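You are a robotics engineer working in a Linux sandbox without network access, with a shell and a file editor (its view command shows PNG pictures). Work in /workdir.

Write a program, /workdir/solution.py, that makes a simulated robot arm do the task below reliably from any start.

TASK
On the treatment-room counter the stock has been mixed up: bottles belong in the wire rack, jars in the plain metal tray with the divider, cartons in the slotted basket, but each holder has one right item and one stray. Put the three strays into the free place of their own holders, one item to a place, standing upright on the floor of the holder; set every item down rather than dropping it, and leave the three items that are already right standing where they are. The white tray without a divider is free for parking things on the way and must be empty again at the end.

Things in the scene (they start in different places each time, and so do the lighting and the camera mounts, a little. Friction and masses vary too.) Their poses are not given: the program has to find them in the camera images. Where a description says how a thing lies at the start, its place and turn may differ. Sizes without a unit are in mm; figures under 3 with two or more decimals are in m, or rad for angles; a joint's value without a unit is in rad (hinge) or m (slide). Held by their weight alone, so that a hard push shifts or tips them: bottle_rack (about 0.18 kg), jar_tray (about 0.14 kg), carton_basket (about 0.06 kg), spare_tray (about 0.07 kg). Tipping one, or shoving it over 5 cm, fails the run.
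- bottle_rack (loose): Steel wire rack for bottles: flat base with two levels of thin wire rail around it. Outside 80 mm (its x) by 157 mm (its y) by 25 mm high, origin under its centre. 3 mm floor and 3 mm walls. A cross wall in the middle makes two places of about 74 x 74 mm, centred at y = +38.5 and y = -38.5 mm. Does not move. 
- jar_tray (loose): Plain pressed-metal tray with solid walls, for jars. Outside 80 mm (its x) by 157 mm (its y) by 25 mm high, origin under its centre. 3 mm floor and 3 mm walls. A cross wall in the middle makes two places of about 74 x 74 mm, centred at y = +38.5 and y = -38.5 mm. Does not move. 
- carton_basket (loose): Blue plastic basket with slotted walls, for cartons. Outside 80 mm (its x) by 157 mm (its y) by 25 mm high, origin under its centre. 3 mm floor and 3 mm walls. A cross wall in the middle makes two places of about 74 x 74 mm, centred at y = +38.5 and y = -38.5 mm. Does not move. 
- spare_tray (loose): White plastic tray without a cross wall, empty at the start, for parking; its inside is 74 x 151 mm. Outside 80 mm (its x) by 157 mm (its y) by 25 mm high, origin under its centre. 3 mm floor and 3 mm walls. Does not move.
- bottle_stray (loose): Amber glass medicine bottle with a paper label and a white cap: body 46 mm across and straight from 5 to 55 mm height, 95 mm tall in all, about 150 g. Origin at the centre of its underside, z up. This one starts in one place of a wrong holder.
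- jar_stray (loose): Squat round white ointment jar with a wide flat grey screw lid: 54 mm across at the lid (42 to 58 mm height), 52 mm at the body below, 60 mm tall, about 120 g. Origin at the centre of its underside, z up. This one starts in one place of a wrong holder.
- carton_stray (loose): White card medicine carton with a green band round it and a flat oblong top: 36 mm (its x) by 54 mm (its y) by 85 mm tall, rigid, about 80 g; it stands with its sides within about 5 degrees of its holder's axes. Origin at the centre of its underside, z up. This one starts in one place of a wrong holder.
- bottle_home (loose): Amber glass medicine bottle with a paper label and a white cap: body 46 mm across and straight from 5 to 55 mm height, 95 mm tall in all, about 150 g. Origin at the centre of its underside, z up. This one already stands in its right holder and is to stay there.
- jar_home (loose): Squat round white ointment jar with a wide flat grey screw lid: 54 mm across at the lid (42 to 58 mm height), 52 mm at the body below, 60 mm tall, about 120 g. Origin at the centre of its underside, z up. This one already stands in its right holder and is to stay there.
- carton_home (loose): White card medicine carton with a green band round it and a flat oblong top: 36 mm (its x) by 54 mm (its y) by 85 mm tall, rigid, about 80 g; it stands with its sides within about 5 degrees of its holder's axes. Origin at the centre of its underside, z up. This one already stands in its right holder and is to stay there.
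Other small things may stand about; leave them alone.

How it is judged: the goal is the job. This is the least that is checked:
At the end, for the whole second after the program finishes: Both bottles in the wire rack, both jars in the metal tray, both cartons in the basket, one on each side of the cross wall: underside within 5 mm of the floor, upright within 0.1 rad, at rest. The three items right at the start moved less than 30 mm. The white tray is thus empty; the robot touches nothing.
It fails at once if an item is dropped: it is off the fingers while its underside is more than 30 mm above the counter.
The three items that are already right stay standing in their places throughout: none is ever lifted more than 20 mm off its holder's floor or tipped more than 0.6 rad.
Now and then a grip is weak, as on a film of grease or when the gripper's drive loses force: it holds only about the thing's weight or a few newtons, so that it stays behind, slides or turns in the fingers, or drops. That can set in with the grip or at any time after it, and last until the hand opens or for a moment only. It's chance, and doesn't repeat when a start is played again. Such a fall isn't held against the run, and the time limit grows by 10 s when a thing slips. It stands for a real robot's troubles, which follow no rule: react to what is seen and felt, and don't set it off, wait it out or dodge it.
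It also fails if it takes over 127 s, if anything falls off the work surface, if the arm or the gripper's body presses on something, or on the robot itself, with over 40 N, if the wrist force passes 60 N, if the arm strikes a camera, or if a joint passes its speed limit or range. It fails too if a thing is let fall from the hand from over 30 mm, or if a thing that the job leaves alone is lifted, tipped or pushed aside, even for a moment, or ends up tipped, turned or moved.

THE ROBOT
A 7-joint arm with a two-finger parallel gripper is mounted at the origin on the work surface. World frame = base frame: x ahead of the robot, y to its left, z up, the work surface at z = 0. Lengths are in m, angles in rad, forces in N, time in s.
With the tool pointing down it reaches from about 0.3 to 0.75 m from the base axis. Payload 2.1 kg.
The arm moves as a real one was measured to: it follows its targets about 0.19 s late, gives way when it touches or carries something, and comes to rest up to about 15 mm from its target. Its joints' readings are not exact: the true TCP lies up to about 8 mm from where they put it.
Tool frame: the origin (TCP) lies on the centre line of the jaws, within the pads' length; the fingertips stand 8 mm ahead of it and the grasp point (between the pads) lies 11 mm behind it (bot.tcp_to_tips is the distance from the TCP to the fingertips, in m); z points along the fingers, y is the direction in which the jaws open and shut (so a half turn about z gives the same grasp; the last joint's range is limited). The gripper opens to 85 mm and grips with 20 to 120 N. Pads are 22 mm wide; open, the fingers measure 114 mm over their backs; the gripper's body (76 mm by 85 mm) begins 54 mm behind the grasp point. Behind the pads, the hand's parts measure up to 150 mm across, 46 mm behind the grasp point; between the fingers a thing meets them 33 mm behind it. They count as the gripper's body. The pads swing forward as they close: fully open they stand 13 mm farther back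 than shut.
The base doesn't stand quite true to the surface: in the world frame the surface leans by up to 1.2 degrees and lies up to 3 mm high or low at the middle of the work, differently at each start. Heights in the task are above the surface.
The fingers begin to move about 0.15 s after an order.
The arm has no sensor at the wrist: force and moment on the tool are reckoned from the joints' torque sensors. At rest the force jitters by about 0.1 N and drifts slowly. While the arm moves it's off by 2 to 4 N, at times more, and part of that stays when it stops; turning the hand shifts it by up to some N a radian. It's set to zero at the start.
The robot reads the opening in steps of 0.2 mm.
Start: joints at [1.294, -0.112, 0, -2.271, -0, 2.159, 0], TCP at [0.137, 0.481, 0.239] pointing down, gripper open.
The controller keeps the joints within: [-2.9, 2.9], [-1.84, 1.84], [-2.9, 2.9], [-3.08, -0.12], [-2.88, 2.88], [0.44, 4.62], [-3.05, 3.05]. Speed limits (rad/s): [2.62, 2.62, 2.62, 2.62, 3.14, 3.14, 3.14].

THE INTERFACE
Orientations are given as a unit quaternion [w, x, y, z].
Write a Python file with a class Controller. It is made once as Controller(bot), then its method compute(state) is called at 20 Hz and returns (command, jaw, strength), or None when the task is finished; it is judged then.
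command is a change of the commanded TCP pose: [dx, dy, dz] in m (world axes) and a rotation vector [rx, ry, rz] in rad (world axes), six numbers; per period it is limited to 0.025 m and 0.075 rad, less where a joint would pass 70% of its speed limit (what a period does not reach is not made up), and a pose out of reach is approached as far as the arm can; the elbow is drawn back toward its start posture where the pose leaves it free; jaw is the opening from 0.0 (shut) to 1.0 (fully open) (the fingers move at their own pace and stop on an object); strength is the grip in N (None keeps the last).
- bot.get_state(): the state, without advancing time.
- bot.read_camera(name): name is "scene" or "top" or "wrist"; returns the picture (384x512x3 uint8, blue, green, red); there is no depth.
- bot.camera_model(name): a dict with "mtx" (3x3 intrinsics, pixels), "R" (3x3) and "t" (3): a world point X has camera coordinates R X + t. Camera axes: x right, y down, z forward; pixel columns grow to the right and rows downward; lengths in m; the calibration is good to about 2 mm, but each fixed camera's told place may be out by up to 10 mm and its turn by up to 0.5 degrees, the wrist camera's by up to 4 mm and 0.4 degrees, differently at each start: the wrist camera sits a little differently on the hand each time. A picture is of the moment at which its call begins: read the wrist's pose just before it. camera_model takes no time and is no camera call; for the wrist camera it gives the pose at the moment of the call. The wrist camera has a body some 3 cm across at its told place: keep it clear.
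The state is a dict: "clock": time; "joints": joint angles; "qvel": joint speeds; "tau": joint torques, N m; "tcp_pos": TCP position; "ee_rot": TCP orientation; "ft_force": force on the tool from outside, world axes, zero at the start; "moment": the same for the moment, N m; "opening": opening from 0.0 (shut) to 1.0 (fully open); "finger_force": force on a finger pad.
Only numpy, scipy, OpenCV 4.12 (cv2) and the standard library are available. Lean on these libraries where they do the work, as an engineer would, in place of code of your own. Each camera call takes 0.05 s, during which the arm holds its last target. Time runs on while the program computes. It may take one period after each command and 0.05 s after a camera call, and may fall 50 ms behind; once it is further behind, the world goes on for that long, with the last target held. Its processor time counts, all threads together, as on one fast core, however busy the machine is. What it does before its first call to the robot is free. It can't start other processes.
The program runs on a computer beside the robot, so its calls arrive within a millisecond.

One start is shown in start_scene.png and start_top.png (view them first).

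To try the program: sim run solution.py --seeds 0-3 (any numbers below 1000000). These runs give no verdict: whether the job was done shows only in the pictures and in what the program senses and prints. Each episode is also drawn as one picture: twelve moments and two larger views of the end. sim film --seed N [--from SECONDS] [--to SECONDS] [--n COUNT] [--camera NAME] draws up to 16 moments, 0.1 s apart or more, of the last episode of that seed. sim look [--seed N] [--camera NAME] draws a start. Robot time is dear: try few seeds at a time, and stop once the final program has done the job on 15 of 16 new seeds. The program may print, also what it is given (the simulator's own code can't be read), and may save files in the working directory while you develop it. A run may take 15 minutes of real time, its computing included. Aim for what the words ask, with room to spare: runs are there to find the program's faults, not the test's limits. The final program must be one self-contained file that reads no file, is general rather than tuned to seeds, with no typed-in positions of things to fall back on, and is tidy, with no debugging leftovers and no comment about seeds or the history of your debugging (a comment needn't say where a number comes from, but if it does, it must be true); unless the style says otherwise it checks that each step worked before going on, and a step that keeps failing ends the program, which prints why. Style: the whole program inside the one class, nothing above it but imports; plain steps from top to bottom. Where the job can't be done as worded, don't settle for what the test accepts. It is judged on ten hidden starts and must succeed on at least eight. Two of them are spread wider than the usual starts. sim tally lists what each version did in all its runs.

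View /workdir/start_scene.png

View /workdir/start_top.png

```bash
cd /workdir; ls -la; sim --help; sim run --help; sim look --help; sim film --help; nproc; python3 -V
```

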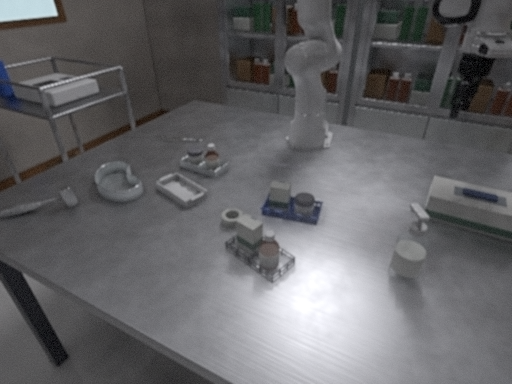

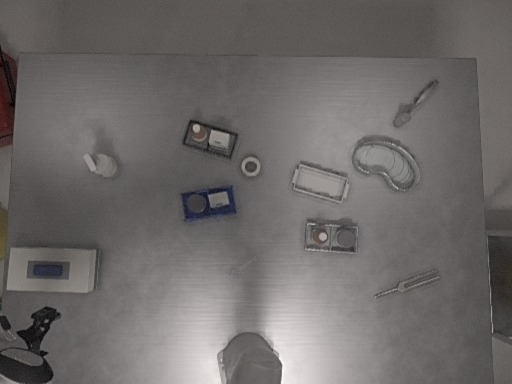

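```text
total 524
drwxr-xr-x  3 agent agent   4096 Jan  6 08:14 .
drwxr-xr-x 23 root  root    4096 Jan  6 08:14 ..
drwxr-xr-x  2 agent agent   4096 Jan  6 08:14 pics
-rw-r--r--  1 agent agent 271180 Jan  1  1970 start_scene.png
-rw-r--r--  1 agent agent 246512 Jan  1  1970 start_top.png
usage: sim [-h] {run,look,film,tally} ...

positional arguments:
  {run,look,film,tally}

options:
  -h, --help            show this help message and exit
usage: sim run [-h] [--seeds SEEDS] [--film] program

positional arguments:
  program

options:
  -h, --help     show this help message and exit
  --seeds SEEDS
  --film
usage: sim look [-h] [--seed SEED] [--camera CAMERA]

options:
  -h, --help       show this help message and exit
  --seed SEED
  --camera CAMERA
usage: sim film [-h] [--seed SEED] [--from START] [--to STOP] [--n N]
                [--camera CAMERA]

options:
  -h, --help       show this help message and exit
  --seed SEED
  --from START
  --to STOP
  --n N
  --camera CAMERA
4
Python 3.13.15
```

```bash
cd /workdir; for s in 0 1 2; do sim look --seed $s; done; sim look --seed 0 --camera wrist; ls pics; sim tally; python3 -c "import cv2,scipy,numpy;print(cv2.__version__,scipy.__version__,numpy.__version__)"; python3 -c "import matplotlib"; pip list 2>/dev/null
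```

```text
picture: /workdir/pics/look_1.png
picture: /workdir/pics/look_2.png
picture: /workdir/pics/look_3.png
picture: /workdir/pics/look_4.png
look_1.png
look_2.png
look_3.png
look_4.png
no runs yet
4.12.0 1.16.1 2.3.5
Traceback (most recent call last):
  File "<string>", line 1, in <module>
    import matplotlib
ModuleNotFoundError: No module named 'matplotlib'
```

View /workdir/pics/look_1.png

View /workdir/pics/look_2.png

View /workdir/pics/look_4.png

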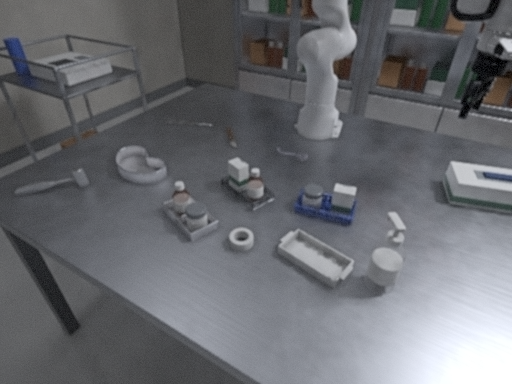

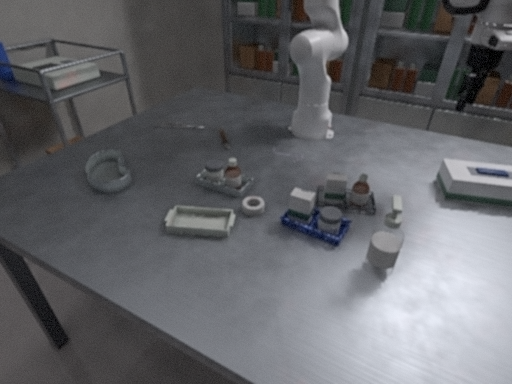

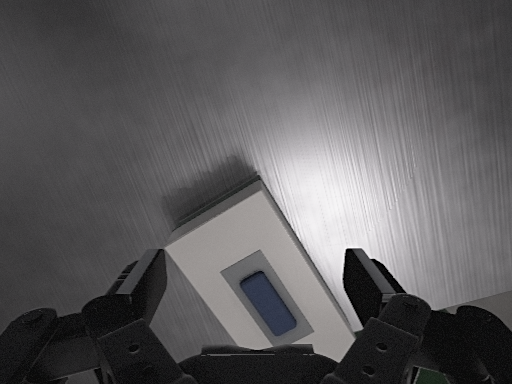

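```bash
cd /workdir; mkdir -p data; cat > probe.py <<'E'
import numpy as np, cv2, pickle, time
from scipy.spatial.transform import Rotation as Rot
class Controller:
    def __init__(s, bot):
        s.bot=bot; s.g=s.run(); s.log=[]; s.pics=[]
    def compute(s, st):
        s.st=st; s.log.append((dict(st), getattr(s,'p',None)))
        return next(s.g,None)
    def snap(s,n):
        st=s.bot.get_state(); m=s.bot.camera_model(n); im=s.bot.read_camera(n); s.pics.append((n,st,m,im))
    def go(s,p,R,v=0.3):
        p0=s.p.copy(); R0=s.R; rv=(R*R0.inv()).as_rotvec()
        n=int(max(np.linalg.norm(p-p0)/v,np.linalg.norm(rv)/0.9,0.3)*1.5*20)
        for i in range(1,n+1):
            u=i/n; u=u*u*(3-2*u)
            q=p0+u*(p-p0); Q=Rot.from_rotvec(u*rv)*R0
            c=np.r_[q-s.p,(Q*s.R.inv()).as_rotvec()]; s.p=q; s.R=Q
            yield c,1.0,None
        for i in range(14): yield np.zeros(6),1.0,None
        print(np.round(s.st['clock'],2),p,np.round((s.st['tcp_pos']-p)*1000,1),np.round((Rot.from_quat(s.st['ee_rot'],scalar_first=True)*R.inv()).as_rotvec(),4),np.round(s.st['joints'],2),np.round(s.st['ft_force'],1))
    def run(s):
        st=s.st; print(st, s.bot.tcp_to_tips, [a for a in dir(s.bot) if a[0]!='_'])
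        s.p=np.array(st['tcp_pos']); s.R=Rot.from_quat(st['ee_rot'],scalar_first=True)
        print(s.R.as_matrix())
        for n in ('scene','top','wrist'):
            print(n,s.bot.camera_model(n))
        for k in range(4):
            s.snap('top'); s.snap('scene')
        s.snap('wrist')
        m=s.bot.camera_model('wrist'); M=s.R.as_matrix()
        print('cam in tool',M.T@(-np.array(m['R']).T@m['t']-s.p),M.T@np.array(m['R']).T)
        R0=Rot.from_euler('z',-1.294)*s.R
        for p in ([.42,.2,.25],[.42,0,.25],[.42,-.2,.25],[.55,-.2,.18],[.55,0,.18],[.55,.2,.18]):
            yield from s.go(np.array(p),R0)
            s.snap('wrist'); s.snap('top')
        pickle.dump((s.pics,s.log),open('data/probe_%d.pkl'%time.time_ns(),'wb'))
E
sim run probe.py --seeds 0; ls data
```

```text
seed 0: ran (13.4 s)
  peaks (forces smoothed over 0.04 s; joint_speed as a share of its limit): {'wrist_N': 1.68, 'joint_speed': 0.36}
  printed:
    {'clock': 0.0, 'joints': array([ 1.29399905e+00, -1.08931574e-01,  2.02925727e-06, -2.27040282e+00,
           -1.22566603e-08,  2.15924251e+00,  1.93136353e-06]), 'qvel': array([-0.0011079 , -0.00017743, -0.00088598,  0.00020428,  0.00060215,
            0.00162821,  0.00056144]), 'tau': array([-1.00744835e-01, -2.73423325e+01, -1.98913380e-01,  2.29185361e+01,
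            6.58431692e-01,  2.40923523e+00,  2.22660201e-02]), 'tcp_pos': array([0.13661868, 0.48090298, 0.23816432]), 'ee_rot': array([ 6.71829523e-04,  7.97895535e-01,  6.02794719e-01, -8.89079169e-04]), 'ft_force': array([0., 0., 0.]), 'moment': array([-0.00309612, -0.00200269, -0.00465706]), 'finger_force': 0.0, 'opening': 0.9995316159250586} 0.008 ['Unreachable', 'camera_model', 'get_state', 'read_camera', 'tcp_to_tips']
    [[ 2.73275473e-01  9.61935624e-01 -6.08834023e-04]
     [ 9.61933235e-01 -2.73276151e-01 -2.14396401e-03]
     [-2.22873518e-03  2.35097729e-07 -9.99997516e-01]]
    scene {'mtx': array([[329.6622362 ,   0.        , 253.57691991],
           [  0.        , 329.6622362 , 188.13312044],
           [  0.        ,   0.        ,   1.        ]]), 'R': array([[-0.50875668,  0.86065353,  0.02102729],
           [ 0.50001211,  0.31527775, -0.80659025],
           [-0.70082418, -0.39984428, -0.59073685]]), 't': array([ 0.24528624, -0.21860388,  1.34548551])}
    top {'mtx': array([[382.5876393 ,   0.        , 254.52297346],
           [  0.        , 382.5876393 , 190.22484083],
           [  0.        ,   0.        ,   1.        ]]), 'R': array([[-0.01018959, -0.99990425, -0.00936271],
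           [-0.99512709,  0.01105834, -0.09797852],
           [ 0.09807267,  0.00831873, -0.99514449]]), 't': array([-0.00553055,  0.51011714,  1.13220621])}
    wrist {'mtx': array([[299.88559928,   0.        , 252.87583005],
           [  0.        , 299.88559928, 191.48086255],
           [  0.        ,   0.        ,   1.        ]]), 'R': array([[-0.96199989,  0.2730479 ,  0.00102607],
           [ 0.26190495,  0.92166546,  0.28624914],
           [ 0.07721403,  0.27564038, -0.95815467]]), 't': array([ 4.07868977e-04, -5.16871086e-01,  2.34282469e-01])}
    cam in tool [-0.07205172  0.00068946 -0.13410764] [[-2.39660919e-04  9.57514982e-01  2.88383428e-01]
     [-9.99999445e-01  6.62996399e-05 -1.05118275e-03]
     [-1.02564295e-03 -2.88383520e-01  9.57514435e-01]]
    3.3 [0.42 0.2  0.25] [ 0.  -0.8 -3.1] [ 0.0036 -0.0126  0.0131] [ 0.67 -0.24 -0.22 -2.38 -0.06  2.16  0.48] [ 3.1 -3.5 -0.9]
    5.1 [0.42 0.   0.25] [ 5.7 -0.1 -2.1] [-0.0095 -0.005  -0.0083] [ 0.31 -0.36 -0.29 -2.49 -0.13  2.14  0.12] [ 2.9 -3.8 -0.9]
    6.9 [ 0.42 -0.2   0.25] [-2.9  1.2 -1.9] [-0.009   0.0036 -0.0064] [-0.07 -0.25 -0.35 -2.38 -0.11  2.14 -0.35] [ 1.8 -2.8 -0.6]
    8.4 [ 0.55 -0.2   0.18] [-1.7 -1.  -5.1] [-0.0101  0.0114 -0.0076] [-0.16  0.22 -0.19 -2.03  0.03  2.24 -0.36] [ 0.6 -3.8 -0.3]
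    10.2 [0.55 0.   0.18] [ 2.8  4.5 -4.3] [0.0136 0.0202 0.0087] [-0.01  0.14  0.01 -2.14  0.02  2.25 -0.02] [ 3.7 -6.9  0.7]
    12.0 [0.55 0.2  0.18] [-2.6 -0.4 -2. ] [ 0.0122 -0.0014  0.0032] [ 0.23  0.2   0.12 -2.05 -0.02  2.25  0.35] [ 4.3 -3.5 -1.8]
seed 0 drawn, picture: /workdir/pics/film_1_0.png
1 run
probe_1799223383846868582.pkl
```

```bash
cd /workdir; cat > show.py <<'E'
import pickle,glob,cv2,numpy as np
pics,log=pickle.load(open(glob.glob('data/probe_*')[0],'rb'))
w=[p[3] for p in pics if p[0]=='wrist'][1:]
cv2.imwrite('v1.png',np.vstack([np.hstack(w[:3]),np.hstack(w[3:])]))
t=np.mean([p[3] for p in pics if p[0]=='top'][:4],0).astype(np.uint8)
cv2.imwrite('v2.png',cv2.resize(t[60:300,100:420],None,fx=4,fy=4,interpolation=cv2.INTER_CUBIC))
tt=np.array([p[3] for p in pics if p[0]=='top'][:4],float); print(tt.std(0,ddof=1).mean(), [p[1]['clock'] for p in pics])
E
python3 show.py
```

View /workdir/v1.png

View /workdir/v2.png

```text
1.8057754034325124 [0.0, 0.05, 0.1, 0.15, 0.2, 0.25, 0.3, 0.35, 0.4, 3.3, 3.35, 5.1, 5.15, 6.9, 6.95, 8.4, 8.45, 10.2, 10.25, 12.0, 12.05]
```

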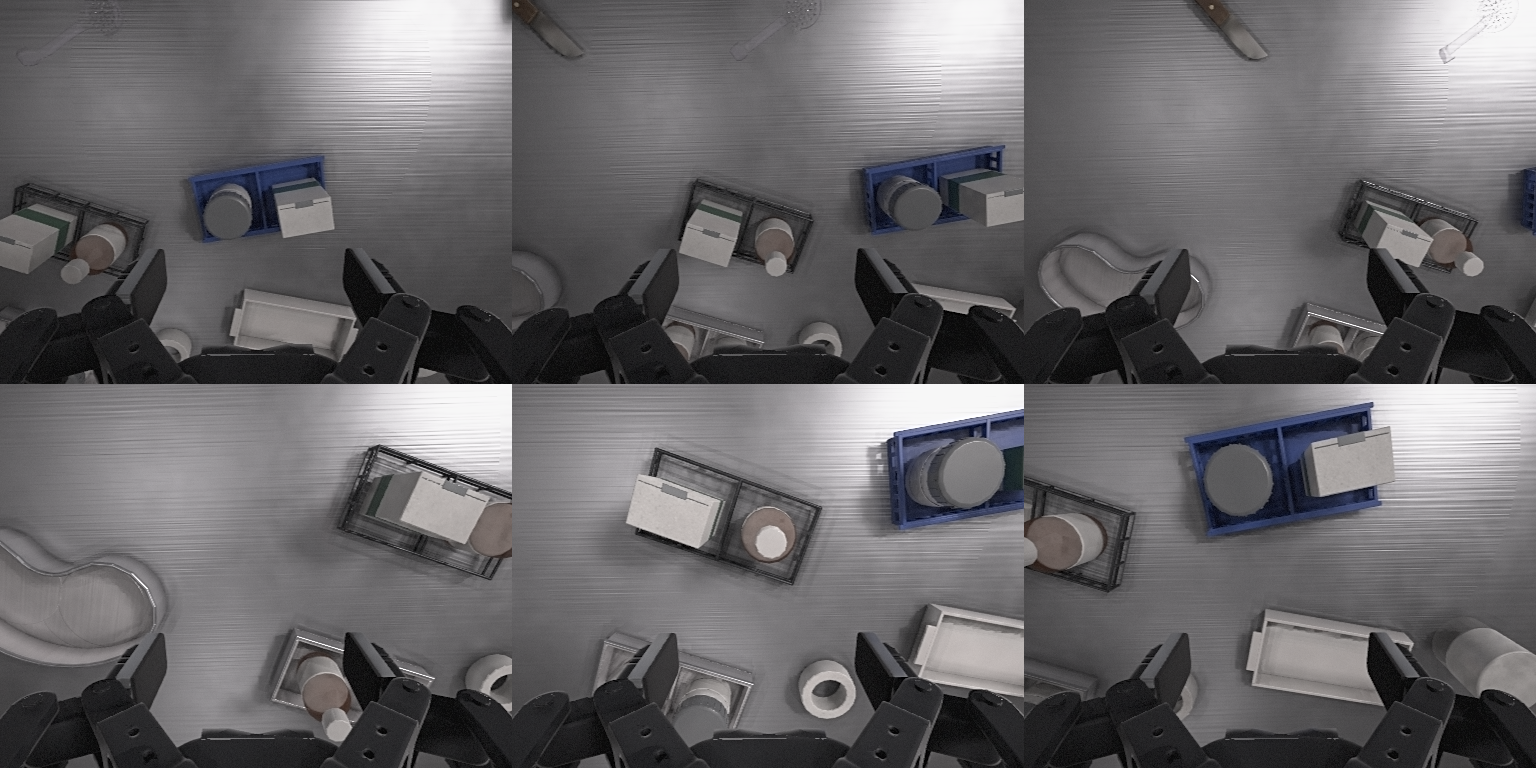

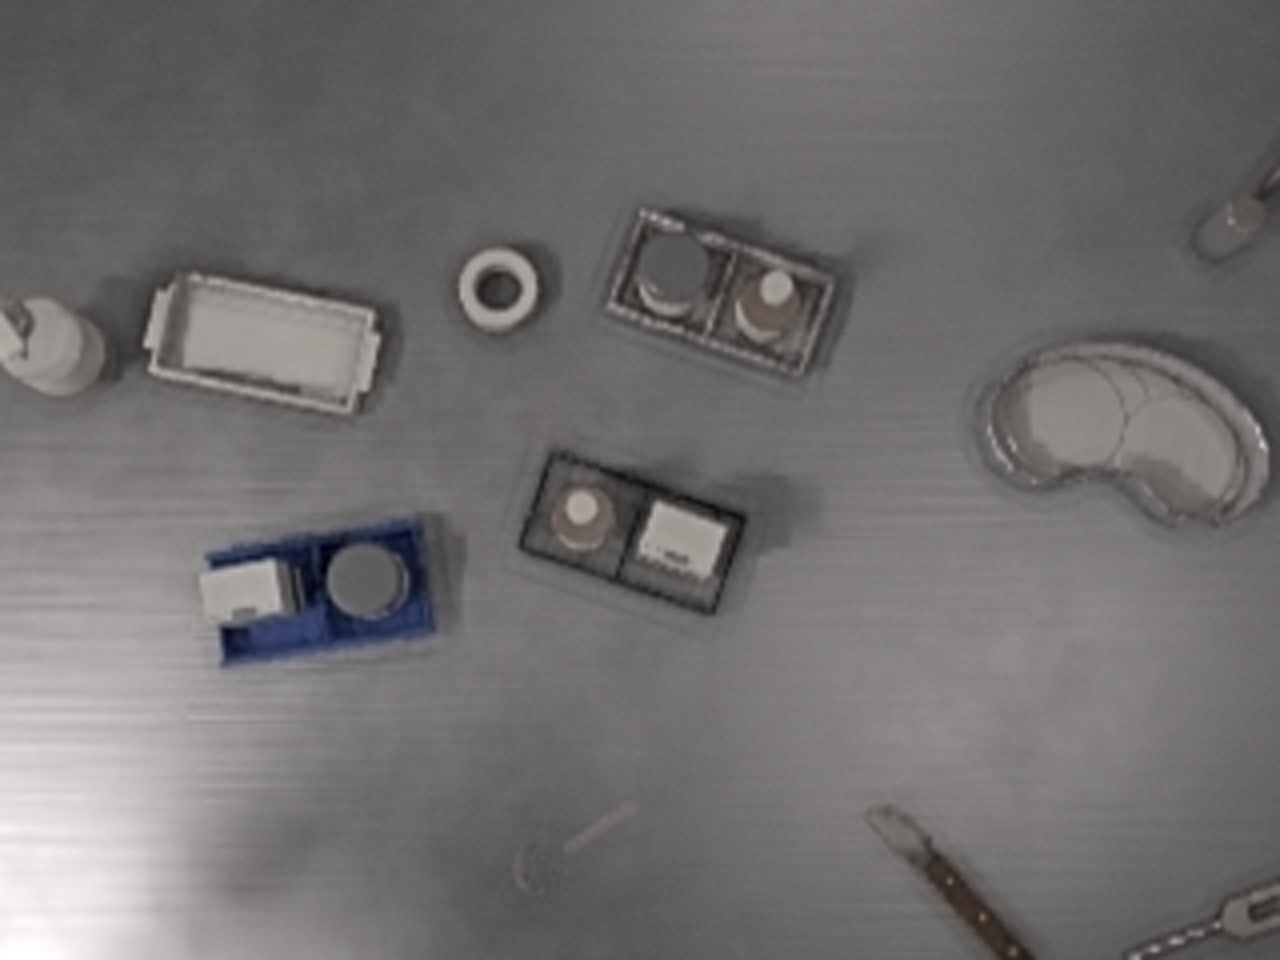

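```bash
cd /workdir; mkdir -p looks; time (for s in $(seq 0 29); do f=$(sim look --seed $s --camera top | awk '{print $2}'); cp $f looks/top_$s.png; done); python3 - <<'E'
import cv2,numpy as np
for k in range(2):
    w=[cv2.resize(cv2.imread(f'looks/top_{s}.png')[70:300,100:420],None,fx=1.6,fy=1.6,interpolation=cv2.INTER_CUBIC) for s in range(k*15,k*15+15)]
    cv2.imwrite(f'v{k+1}.png',np.vstack([np.hstack(w[i*3:i*3+3]) for i in range(5)]))
E
```

View /workdir/v1.png

View /workdir/v2.png

```text

real	1m53.795s
user	0m0.861s
sys	0m0.287s
```

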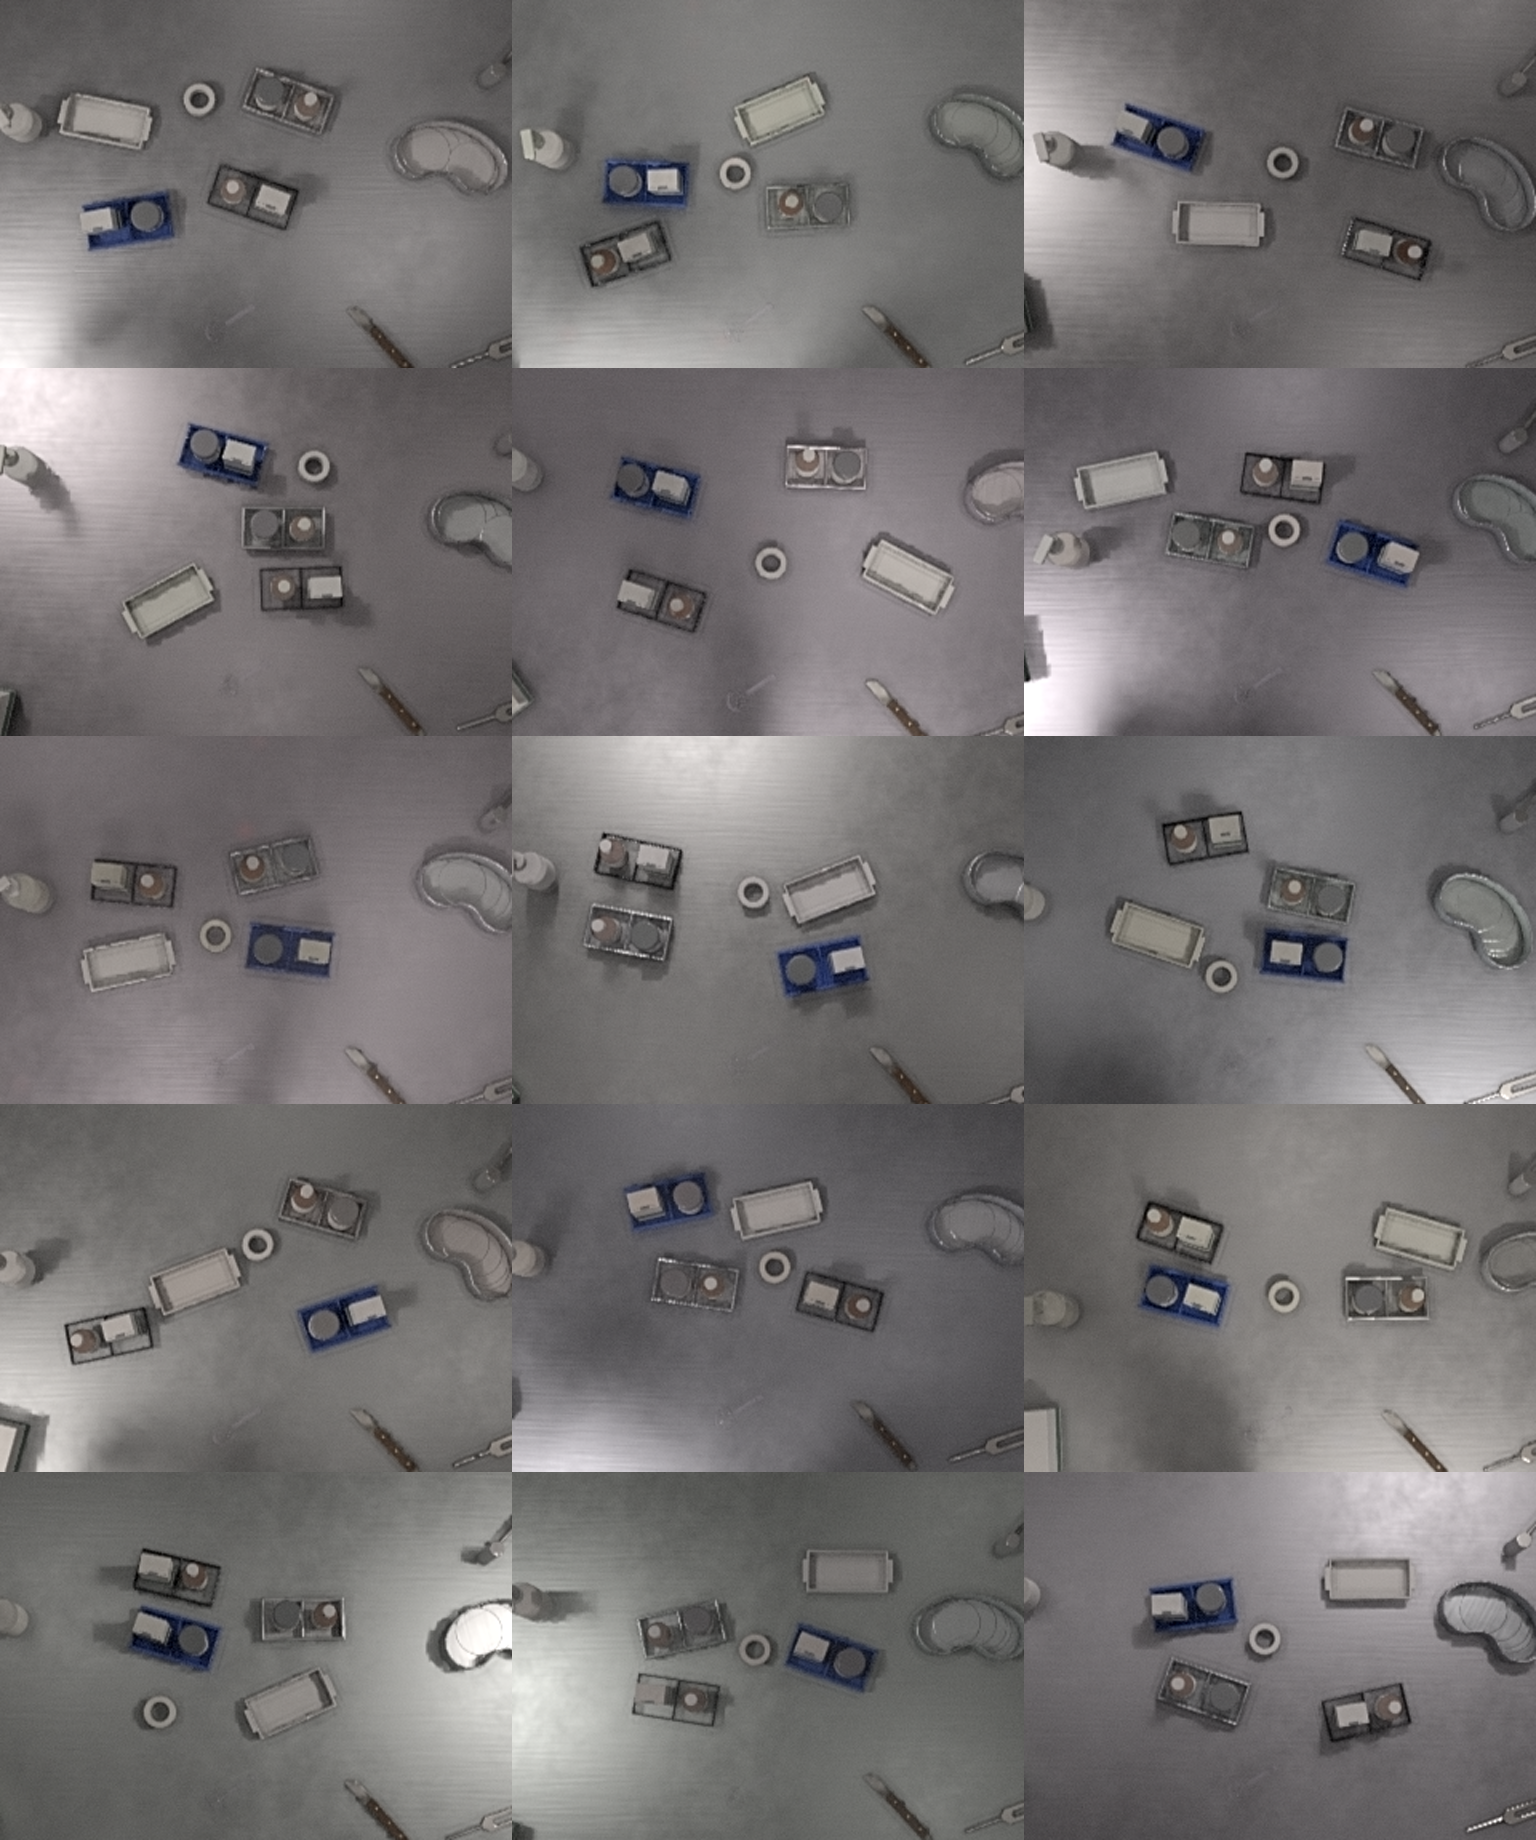

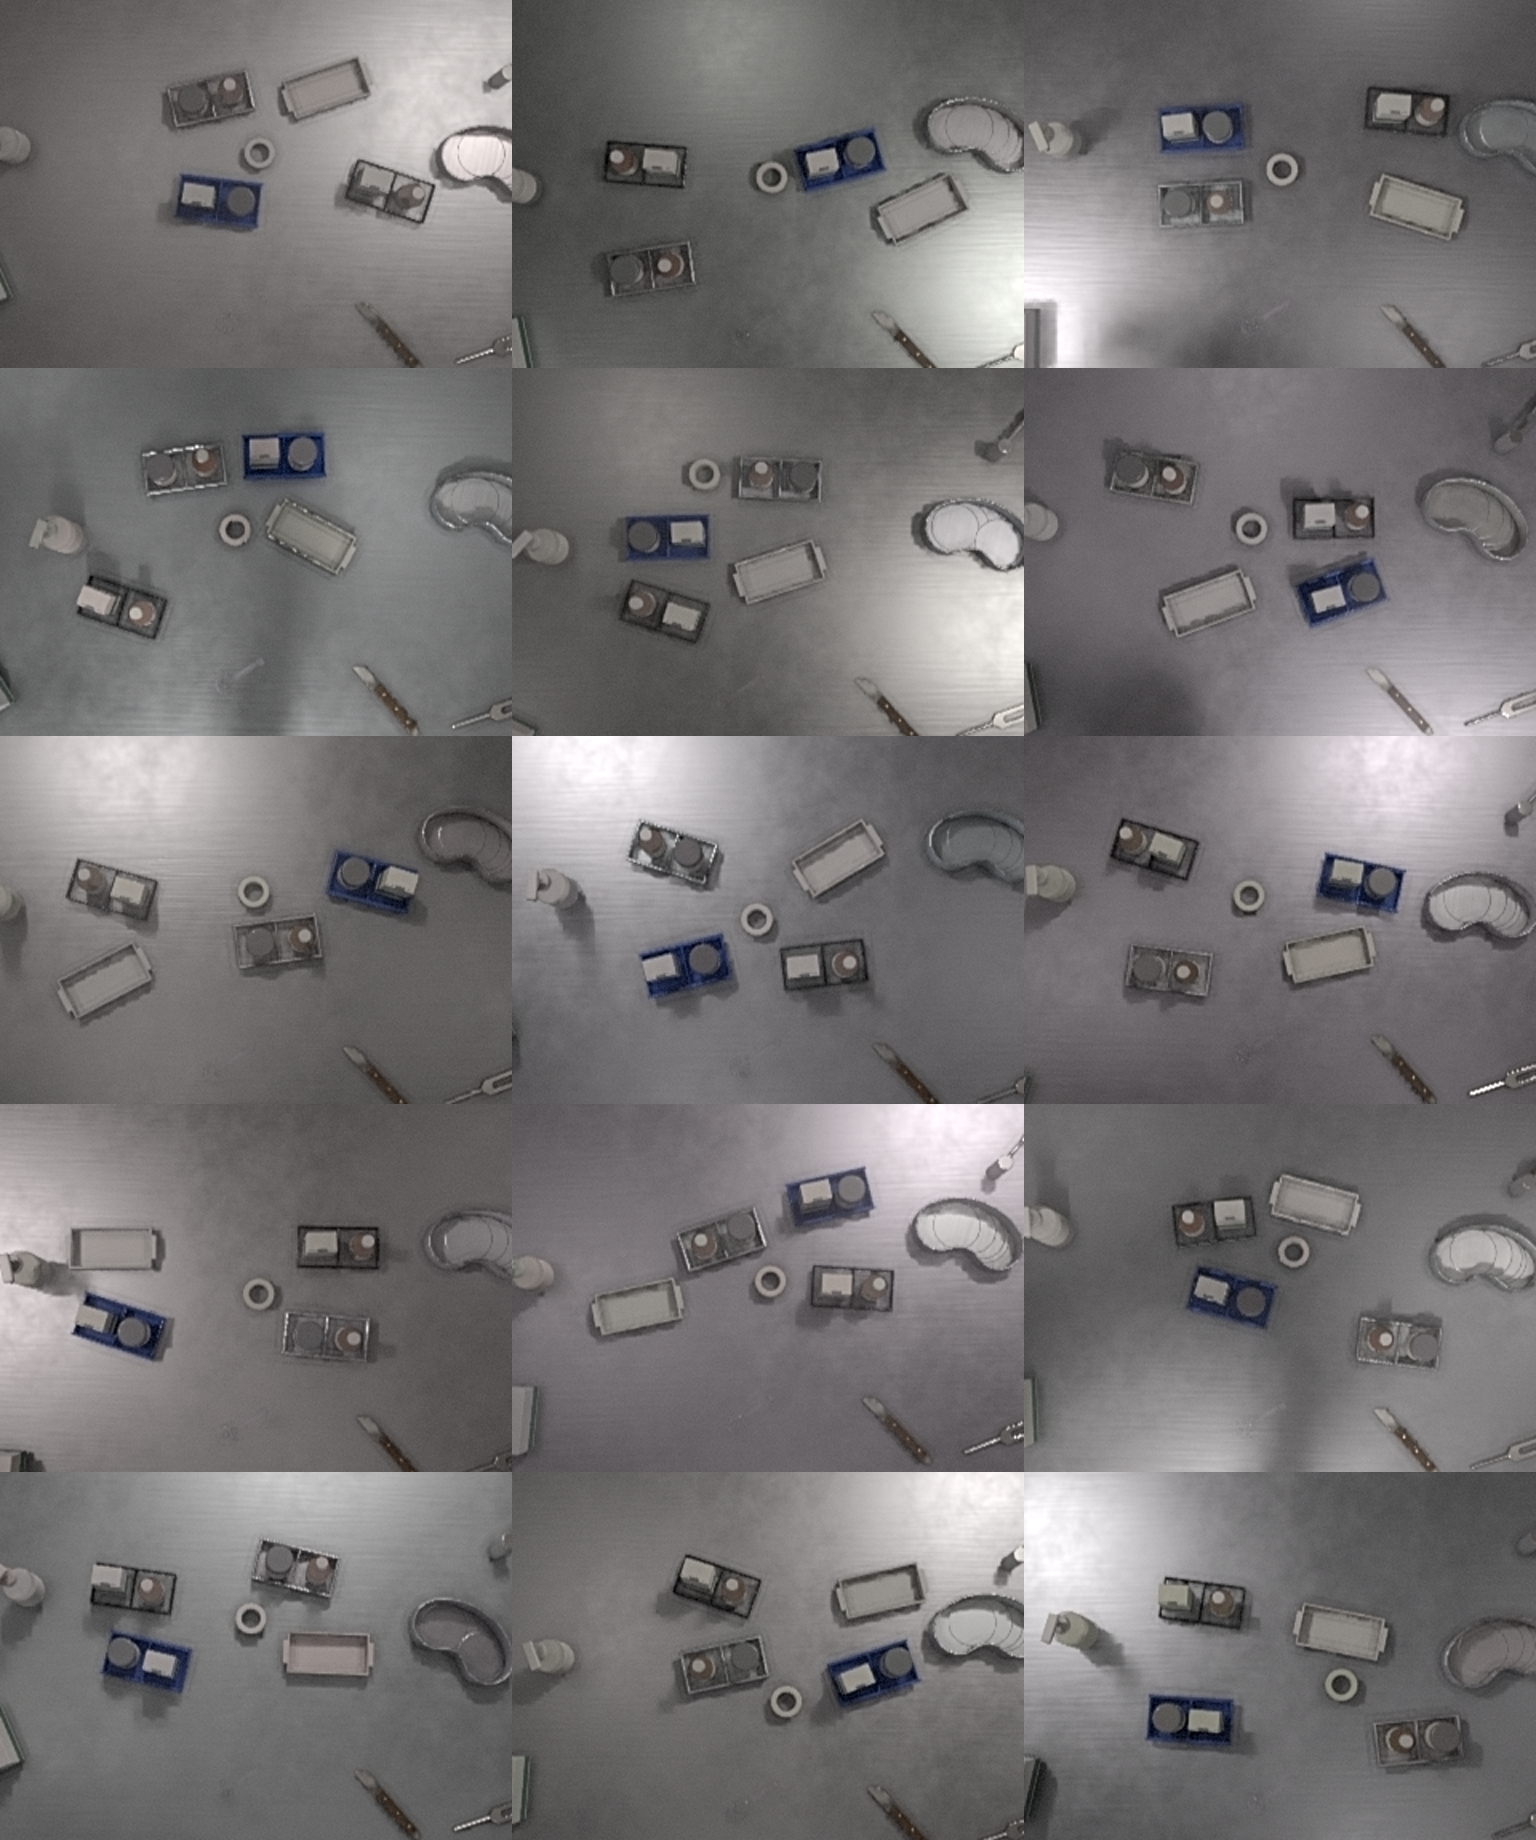

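```bash
cd /workdir; cat > show.py <<'E'
import pickle,glob,cv2,numpy as np
from scipy.spatial.transform import Rotation as Rot
np.set_printoptions(precision=4,suppress=True,linewidth=170)
pics,log=pickle.load(open(glob.glob('data/probe_*')[0],'rb'))
W=[p for p in pics if p[0]=='wrist']
for n,st,m,im in W:
    M=Rot.from_quat(st['ee_rot'],scalar_first=True).as_matrix()
    print(M.T@(-m['R'].T@m['t']-st['tcp_pos']),Rot.from_matrix(M.T@m['R'].T).as_rotvec())
for st,p in log[64:175:2]:
    print(round(st['clock'],2),p,(st['tcp_pos']-p)*1000,st['ft_force'])
w=[p[3] for p in W][1:]
c=lambda im,x,y:cv2.resize(im[y:y+150,x:x+200],None,fx=4,fy=4,interpolation=cv2.INTER_CUBIC)
cv2.imwrite('v1.png',np.vstack([np.hstack([c(w[4],110,55),c(w[5],165,10)]),np.hstack([c(w[0],0,160),c(w[3],240,230)]),np.hstack([c(w[5],210,200),c(w[2],110,220)])]))
E
python3 show.py
```

View /workdir/v1.png

```text
[-0.0721  0.0007 -0.1341] [-0.2288  0.2304 -1.5587]
[-0.0721  0.0007 -0.1341] [-0.2288  0.2304 -1.5587]
[-0.0721  0.0007 -0.1341] [-0.2288  0.2304 -1.5587]
[-0.0721  0.0007 -0.1341] [-0.2288  0.2304 -1.5587]
[-0.0721  0.0007 -0.1341] [-0.2288  0.2304 -1.5587]
[-0.0721  0.0007 -0.1341] [-0.2288  0.2304 -1.5587]
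[-0.0721  0.0007 -0.1341] [-0.2288  0.2304 -1.5587]
3.75 [0.42   0.1437 0.25  ] [ 3.6936 43.9246 -3.4959] [ 1.9524 -0.3776 -2.5063]
3.85 [0.42   0.1149 0.25  ] [ 6.7827 56.6733 -4.8722] [ 1.8701 -2.0485  0.4853]
3.95 [0.42  0.085 0.25 ] [ 9.9478 61.5111 -6.0362] [ 2.7557 -1.9859 -0.7893]
4.05 [0.42   0.0563 0.25  ] [12.1395 59.1544 -6.1269] [ 3.2902 -0.7953 -2.0651]
4.15 [0.42   0.0312 0.25  ] [12.7351 51.7261 -5.2525] [ 3.323  -0.5694 -1.0871]
4.25 [0.42   0.0122 0.25  ] [11.9206 40.6778 -4.0312] [ 5.5464 -2.7747 -0.4023]
4.35 [0.42   0.0015 0.25  ] [10.3674 26.4916 -3.0038] [ 3.2858 -5.3223 -3.1045]
4.45 [0.42 0.   0.25] [ 8.7769 10.5157 -2.3993] [ 3.9275 -4.94   -1.5104]
4.55 [0.42 0.   0.25] [ 7.5249  1.7834 -2.245 ] [ 3.2576 -3.04   -0.845 ]
4.65 [0.42 0.   0.25] [ 6.875  -0.6407 -2.5757] [ 2.3356 -3.3945 -1.2619]
4.75 [0.42 0.   0.25] [ 6.4075 -0.0207 -2.7605] [ 3.4481 -3.8259 -1.3045]
4.85 [0.42 0.   0.25] [ 6.0981  0.9657 -2.6448] [ 3.5828 -4.4587 -1.2827]
4.95 [0.42 0.   0.25] [ 5.8991  1.1067 -2.4222] [ 3.4092 -3.4914 -2.3872]
5.05 [0.42 0.   0.25] [ 5.7424  0.423  -2.2023] [ 3.7623 -3.8157 -1.0811]
5.25 [ 0.42   -0.0015  0.25  ] [ 5.4235  0.1712 -1.8612] [ 2.4875 -4.6583 -0.3975]
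5.35 [ 0.42   -0.0122  0.25  ] [ 5.3136 10.2498 -1.7971] [ 3.0202 -2.5545 -0.6882]
5.45 [ 0.42   -0.0312  0.25  ] [ 5.2358 25.9771 -1.7845] [ 3.2155 -2.0904 -0.3341]
5.55 [ 0.42   -0.0563  0.25  ] [ 5.0002 41.3567 -1.7995] [3.5213 1.1193 0.1607]
5.65 [ 0.42   -0.0851  0.25  ] [ 3.9534 52.6721 -2.1852] [ 3.0249 -1.928  -0.2078]
5.75 [ 0.42  -0.115  0.25 ] [ 1.6104 58.3532 -2.823 ] [ 3.8959 -0.5598 -0.8553]
5.85 [ 0.42   -0.1437  0.25  ] [-0.7264 58.5101 -2.4867] [ 3.3295 -1.187  -1.9261]
5.95 [ 0.42   -0.1688  0.25  ] [-2.552  53.6542 -1.4843] [ 3.728  -2.1911 -1.2026]
6.05 [ 0.42   -0.1878  0.25  ] [-4.0075 44.2082 -0.5863] [ 2.7024 -2.5347 -1.0541]
6.15 [ 0.42   -0.1986  0.25  ] [-5.0952 30.1706 -0.2094] [ 4.2892 -1.6586  0.0374]
6.25 [ 0.42 -0.2   0.25] [-5.6251 13.0402 -0.4213] [ 2.8935 -2.2931 -0.7866]
6.35 [ 0.42 -0.2   0.25] [-5.4417  2.5456 -1.1819] [ 4.016  -3.0281 -0.1858]
6.45 [ 0.42 -0.2   0.25] [-4.8192 -1.0557 -2.1767] [ 2.6556 -2.6452 -0.0481]
6.55 [ 0.42 -0.2   0.25] [-3.9236 -0.6632 -2.6924] [ 1.9311 -3.3844 -0.2614]
6.65 [ 0.42 -0.2   0.25] [-3.2047  0.6593 -2.6934] [ 2.5937 -3.4884 -0.452 ]
6.75 [ 0.42 -0.2   0.25] [-2.8714  1.3715 -2.3928] [ 2.3698 -2.7578 -1.0522]
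6.85 [ 0.42 -0.2   0.25] [-2.8706  1.3701 -2.0485] [ 1.8373 -2.9202 -2.2052]
7.05 [ 0.4219 -0.2     0.249 ] [-5.0984  0.7839 -0.6929] [ 1.6466 -3.4969 -1.7105]
7.15 [ 0.4353 -0.2     0.2417] [-18.5234   0.8027   6.3847] [ 1.1239 -3.5137 -0.5693]
7.25 [ 0.4579 -0.2     0.2296] [-38.3239   1.94    17.5565] [ 1.6848 -5.7141 -2.6606]
7.35 [ 0.485 -0.2    0.215] [-54.5055   3.4431  28.8081] [ 0.7991 -4.6258  0.7243]
7.45 [ 0.5121 -0.2     0.2004] [-62.4348   4.9011  35.7875] [ 1.6136 -5.5311 -0.9617]
7.55 [ 0.5347 -0.2     0.1883] [-60.4375   5.956   35.7755] [ 1.2034 -2.6403  0.867 ]
7.65 [ 0.5481 -0.2     0.181 ] [-48.0114   6.5802  27.6224] [ 2.8247 -5.1224  0.8613]
7.75 [ 0.55 -0.2   0.18] [-27.5526   6.6399  12.5722] [ 4.1187 -4.936  -0.1058]
7.85 [ 0.55 -0.2   0.18] [-13.1926   5.787   -0.5449] [ 4.9666 -3.7598 -0.292 ]
7.95 [ 0.55 -0.2   0.18] [-6.7186  3.9098 -7.4125] [ 1.383  -3.6769 -0.3139]
8.05 [ 0.55 -0.2   0.18] [-4.3803  1.7825 -8.0672] [ 3.8614 -1.9435 -0.6917]
8.15 [ 0.55 -0.2   0.18] [-3.0193 -0.1142 -6.3244] [ 2.4621 -3.078  -0.9813]
8.25 [ 0.55 -0.2   0.18] [-2.1008 -1.1568 -5.2753] [ 0.9381 -4.4123 -0.3612]
8.35 [ 0.55 -0.2   0.18] [-1.7347 -1.1791 -5.0627] [ 1.2064 -4.4933  0.1045]
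8.55 [ 0.55   -0.1986  0.18  ] [-1.4746 -1.7585 -5.3362] [ 2.2505 -3.4097 -0.561 ]
8.65 [ 0.55   -0.1879  0.18  ] [ -1.3516 -12.0551  -5.4179] [ 1.9315 -4.6057 -0.2231]
8.75 [ 0.55   -0.1688  0.18  ] [ -0.3269 -28.1994  -5.567 ] [ 3.1613 -4.9312 -1.9214]
8.85 [ 0.55   -0.1437  0.18  ] [  2.4382 -43.9755  -5.8082] [ 2.7298 -6.5851 -0.1367]
8.95 [ 0.55   -0.1149  0.18  ] [  5.0851 -54.6425  -6.3499] [ 1.9224 -8.9254 -0.7791]
9.05 [ 0.55  -0.085  0.18 ] [  6.8257 -58.1457  -6.6749] [ 1.8496 -6.8342 -2.131 ]
9.15 [ 0.55   -0.0563  0.18  ] [  7.6887 -54.9171  -6.3576] [ 3.6699 -4.3327 -0.2129]
9.25 [ 0.55   -0.0312  0.18  ] [  7.7577 -46.9583  -5.5778] [ 3.854  -6.0309 -0.5883]
9.35 [ 0.55   -0.0122  0.18  ] [  6.9228 -35.3801  -4.7912] [ 4.8653 -4.9689 -2.507 ]
9.45 [ 0.55   -0.0015  0.18  ] [  5.5479 -20.7071  -4.2414] [ 4.0161 -5.1725 -0.5447]
9.55 [0.55 0.   0.18] [ 4.1941 -4.3788 -3.9915] [ 1.7603 -3.8019 -0.853 ]
```

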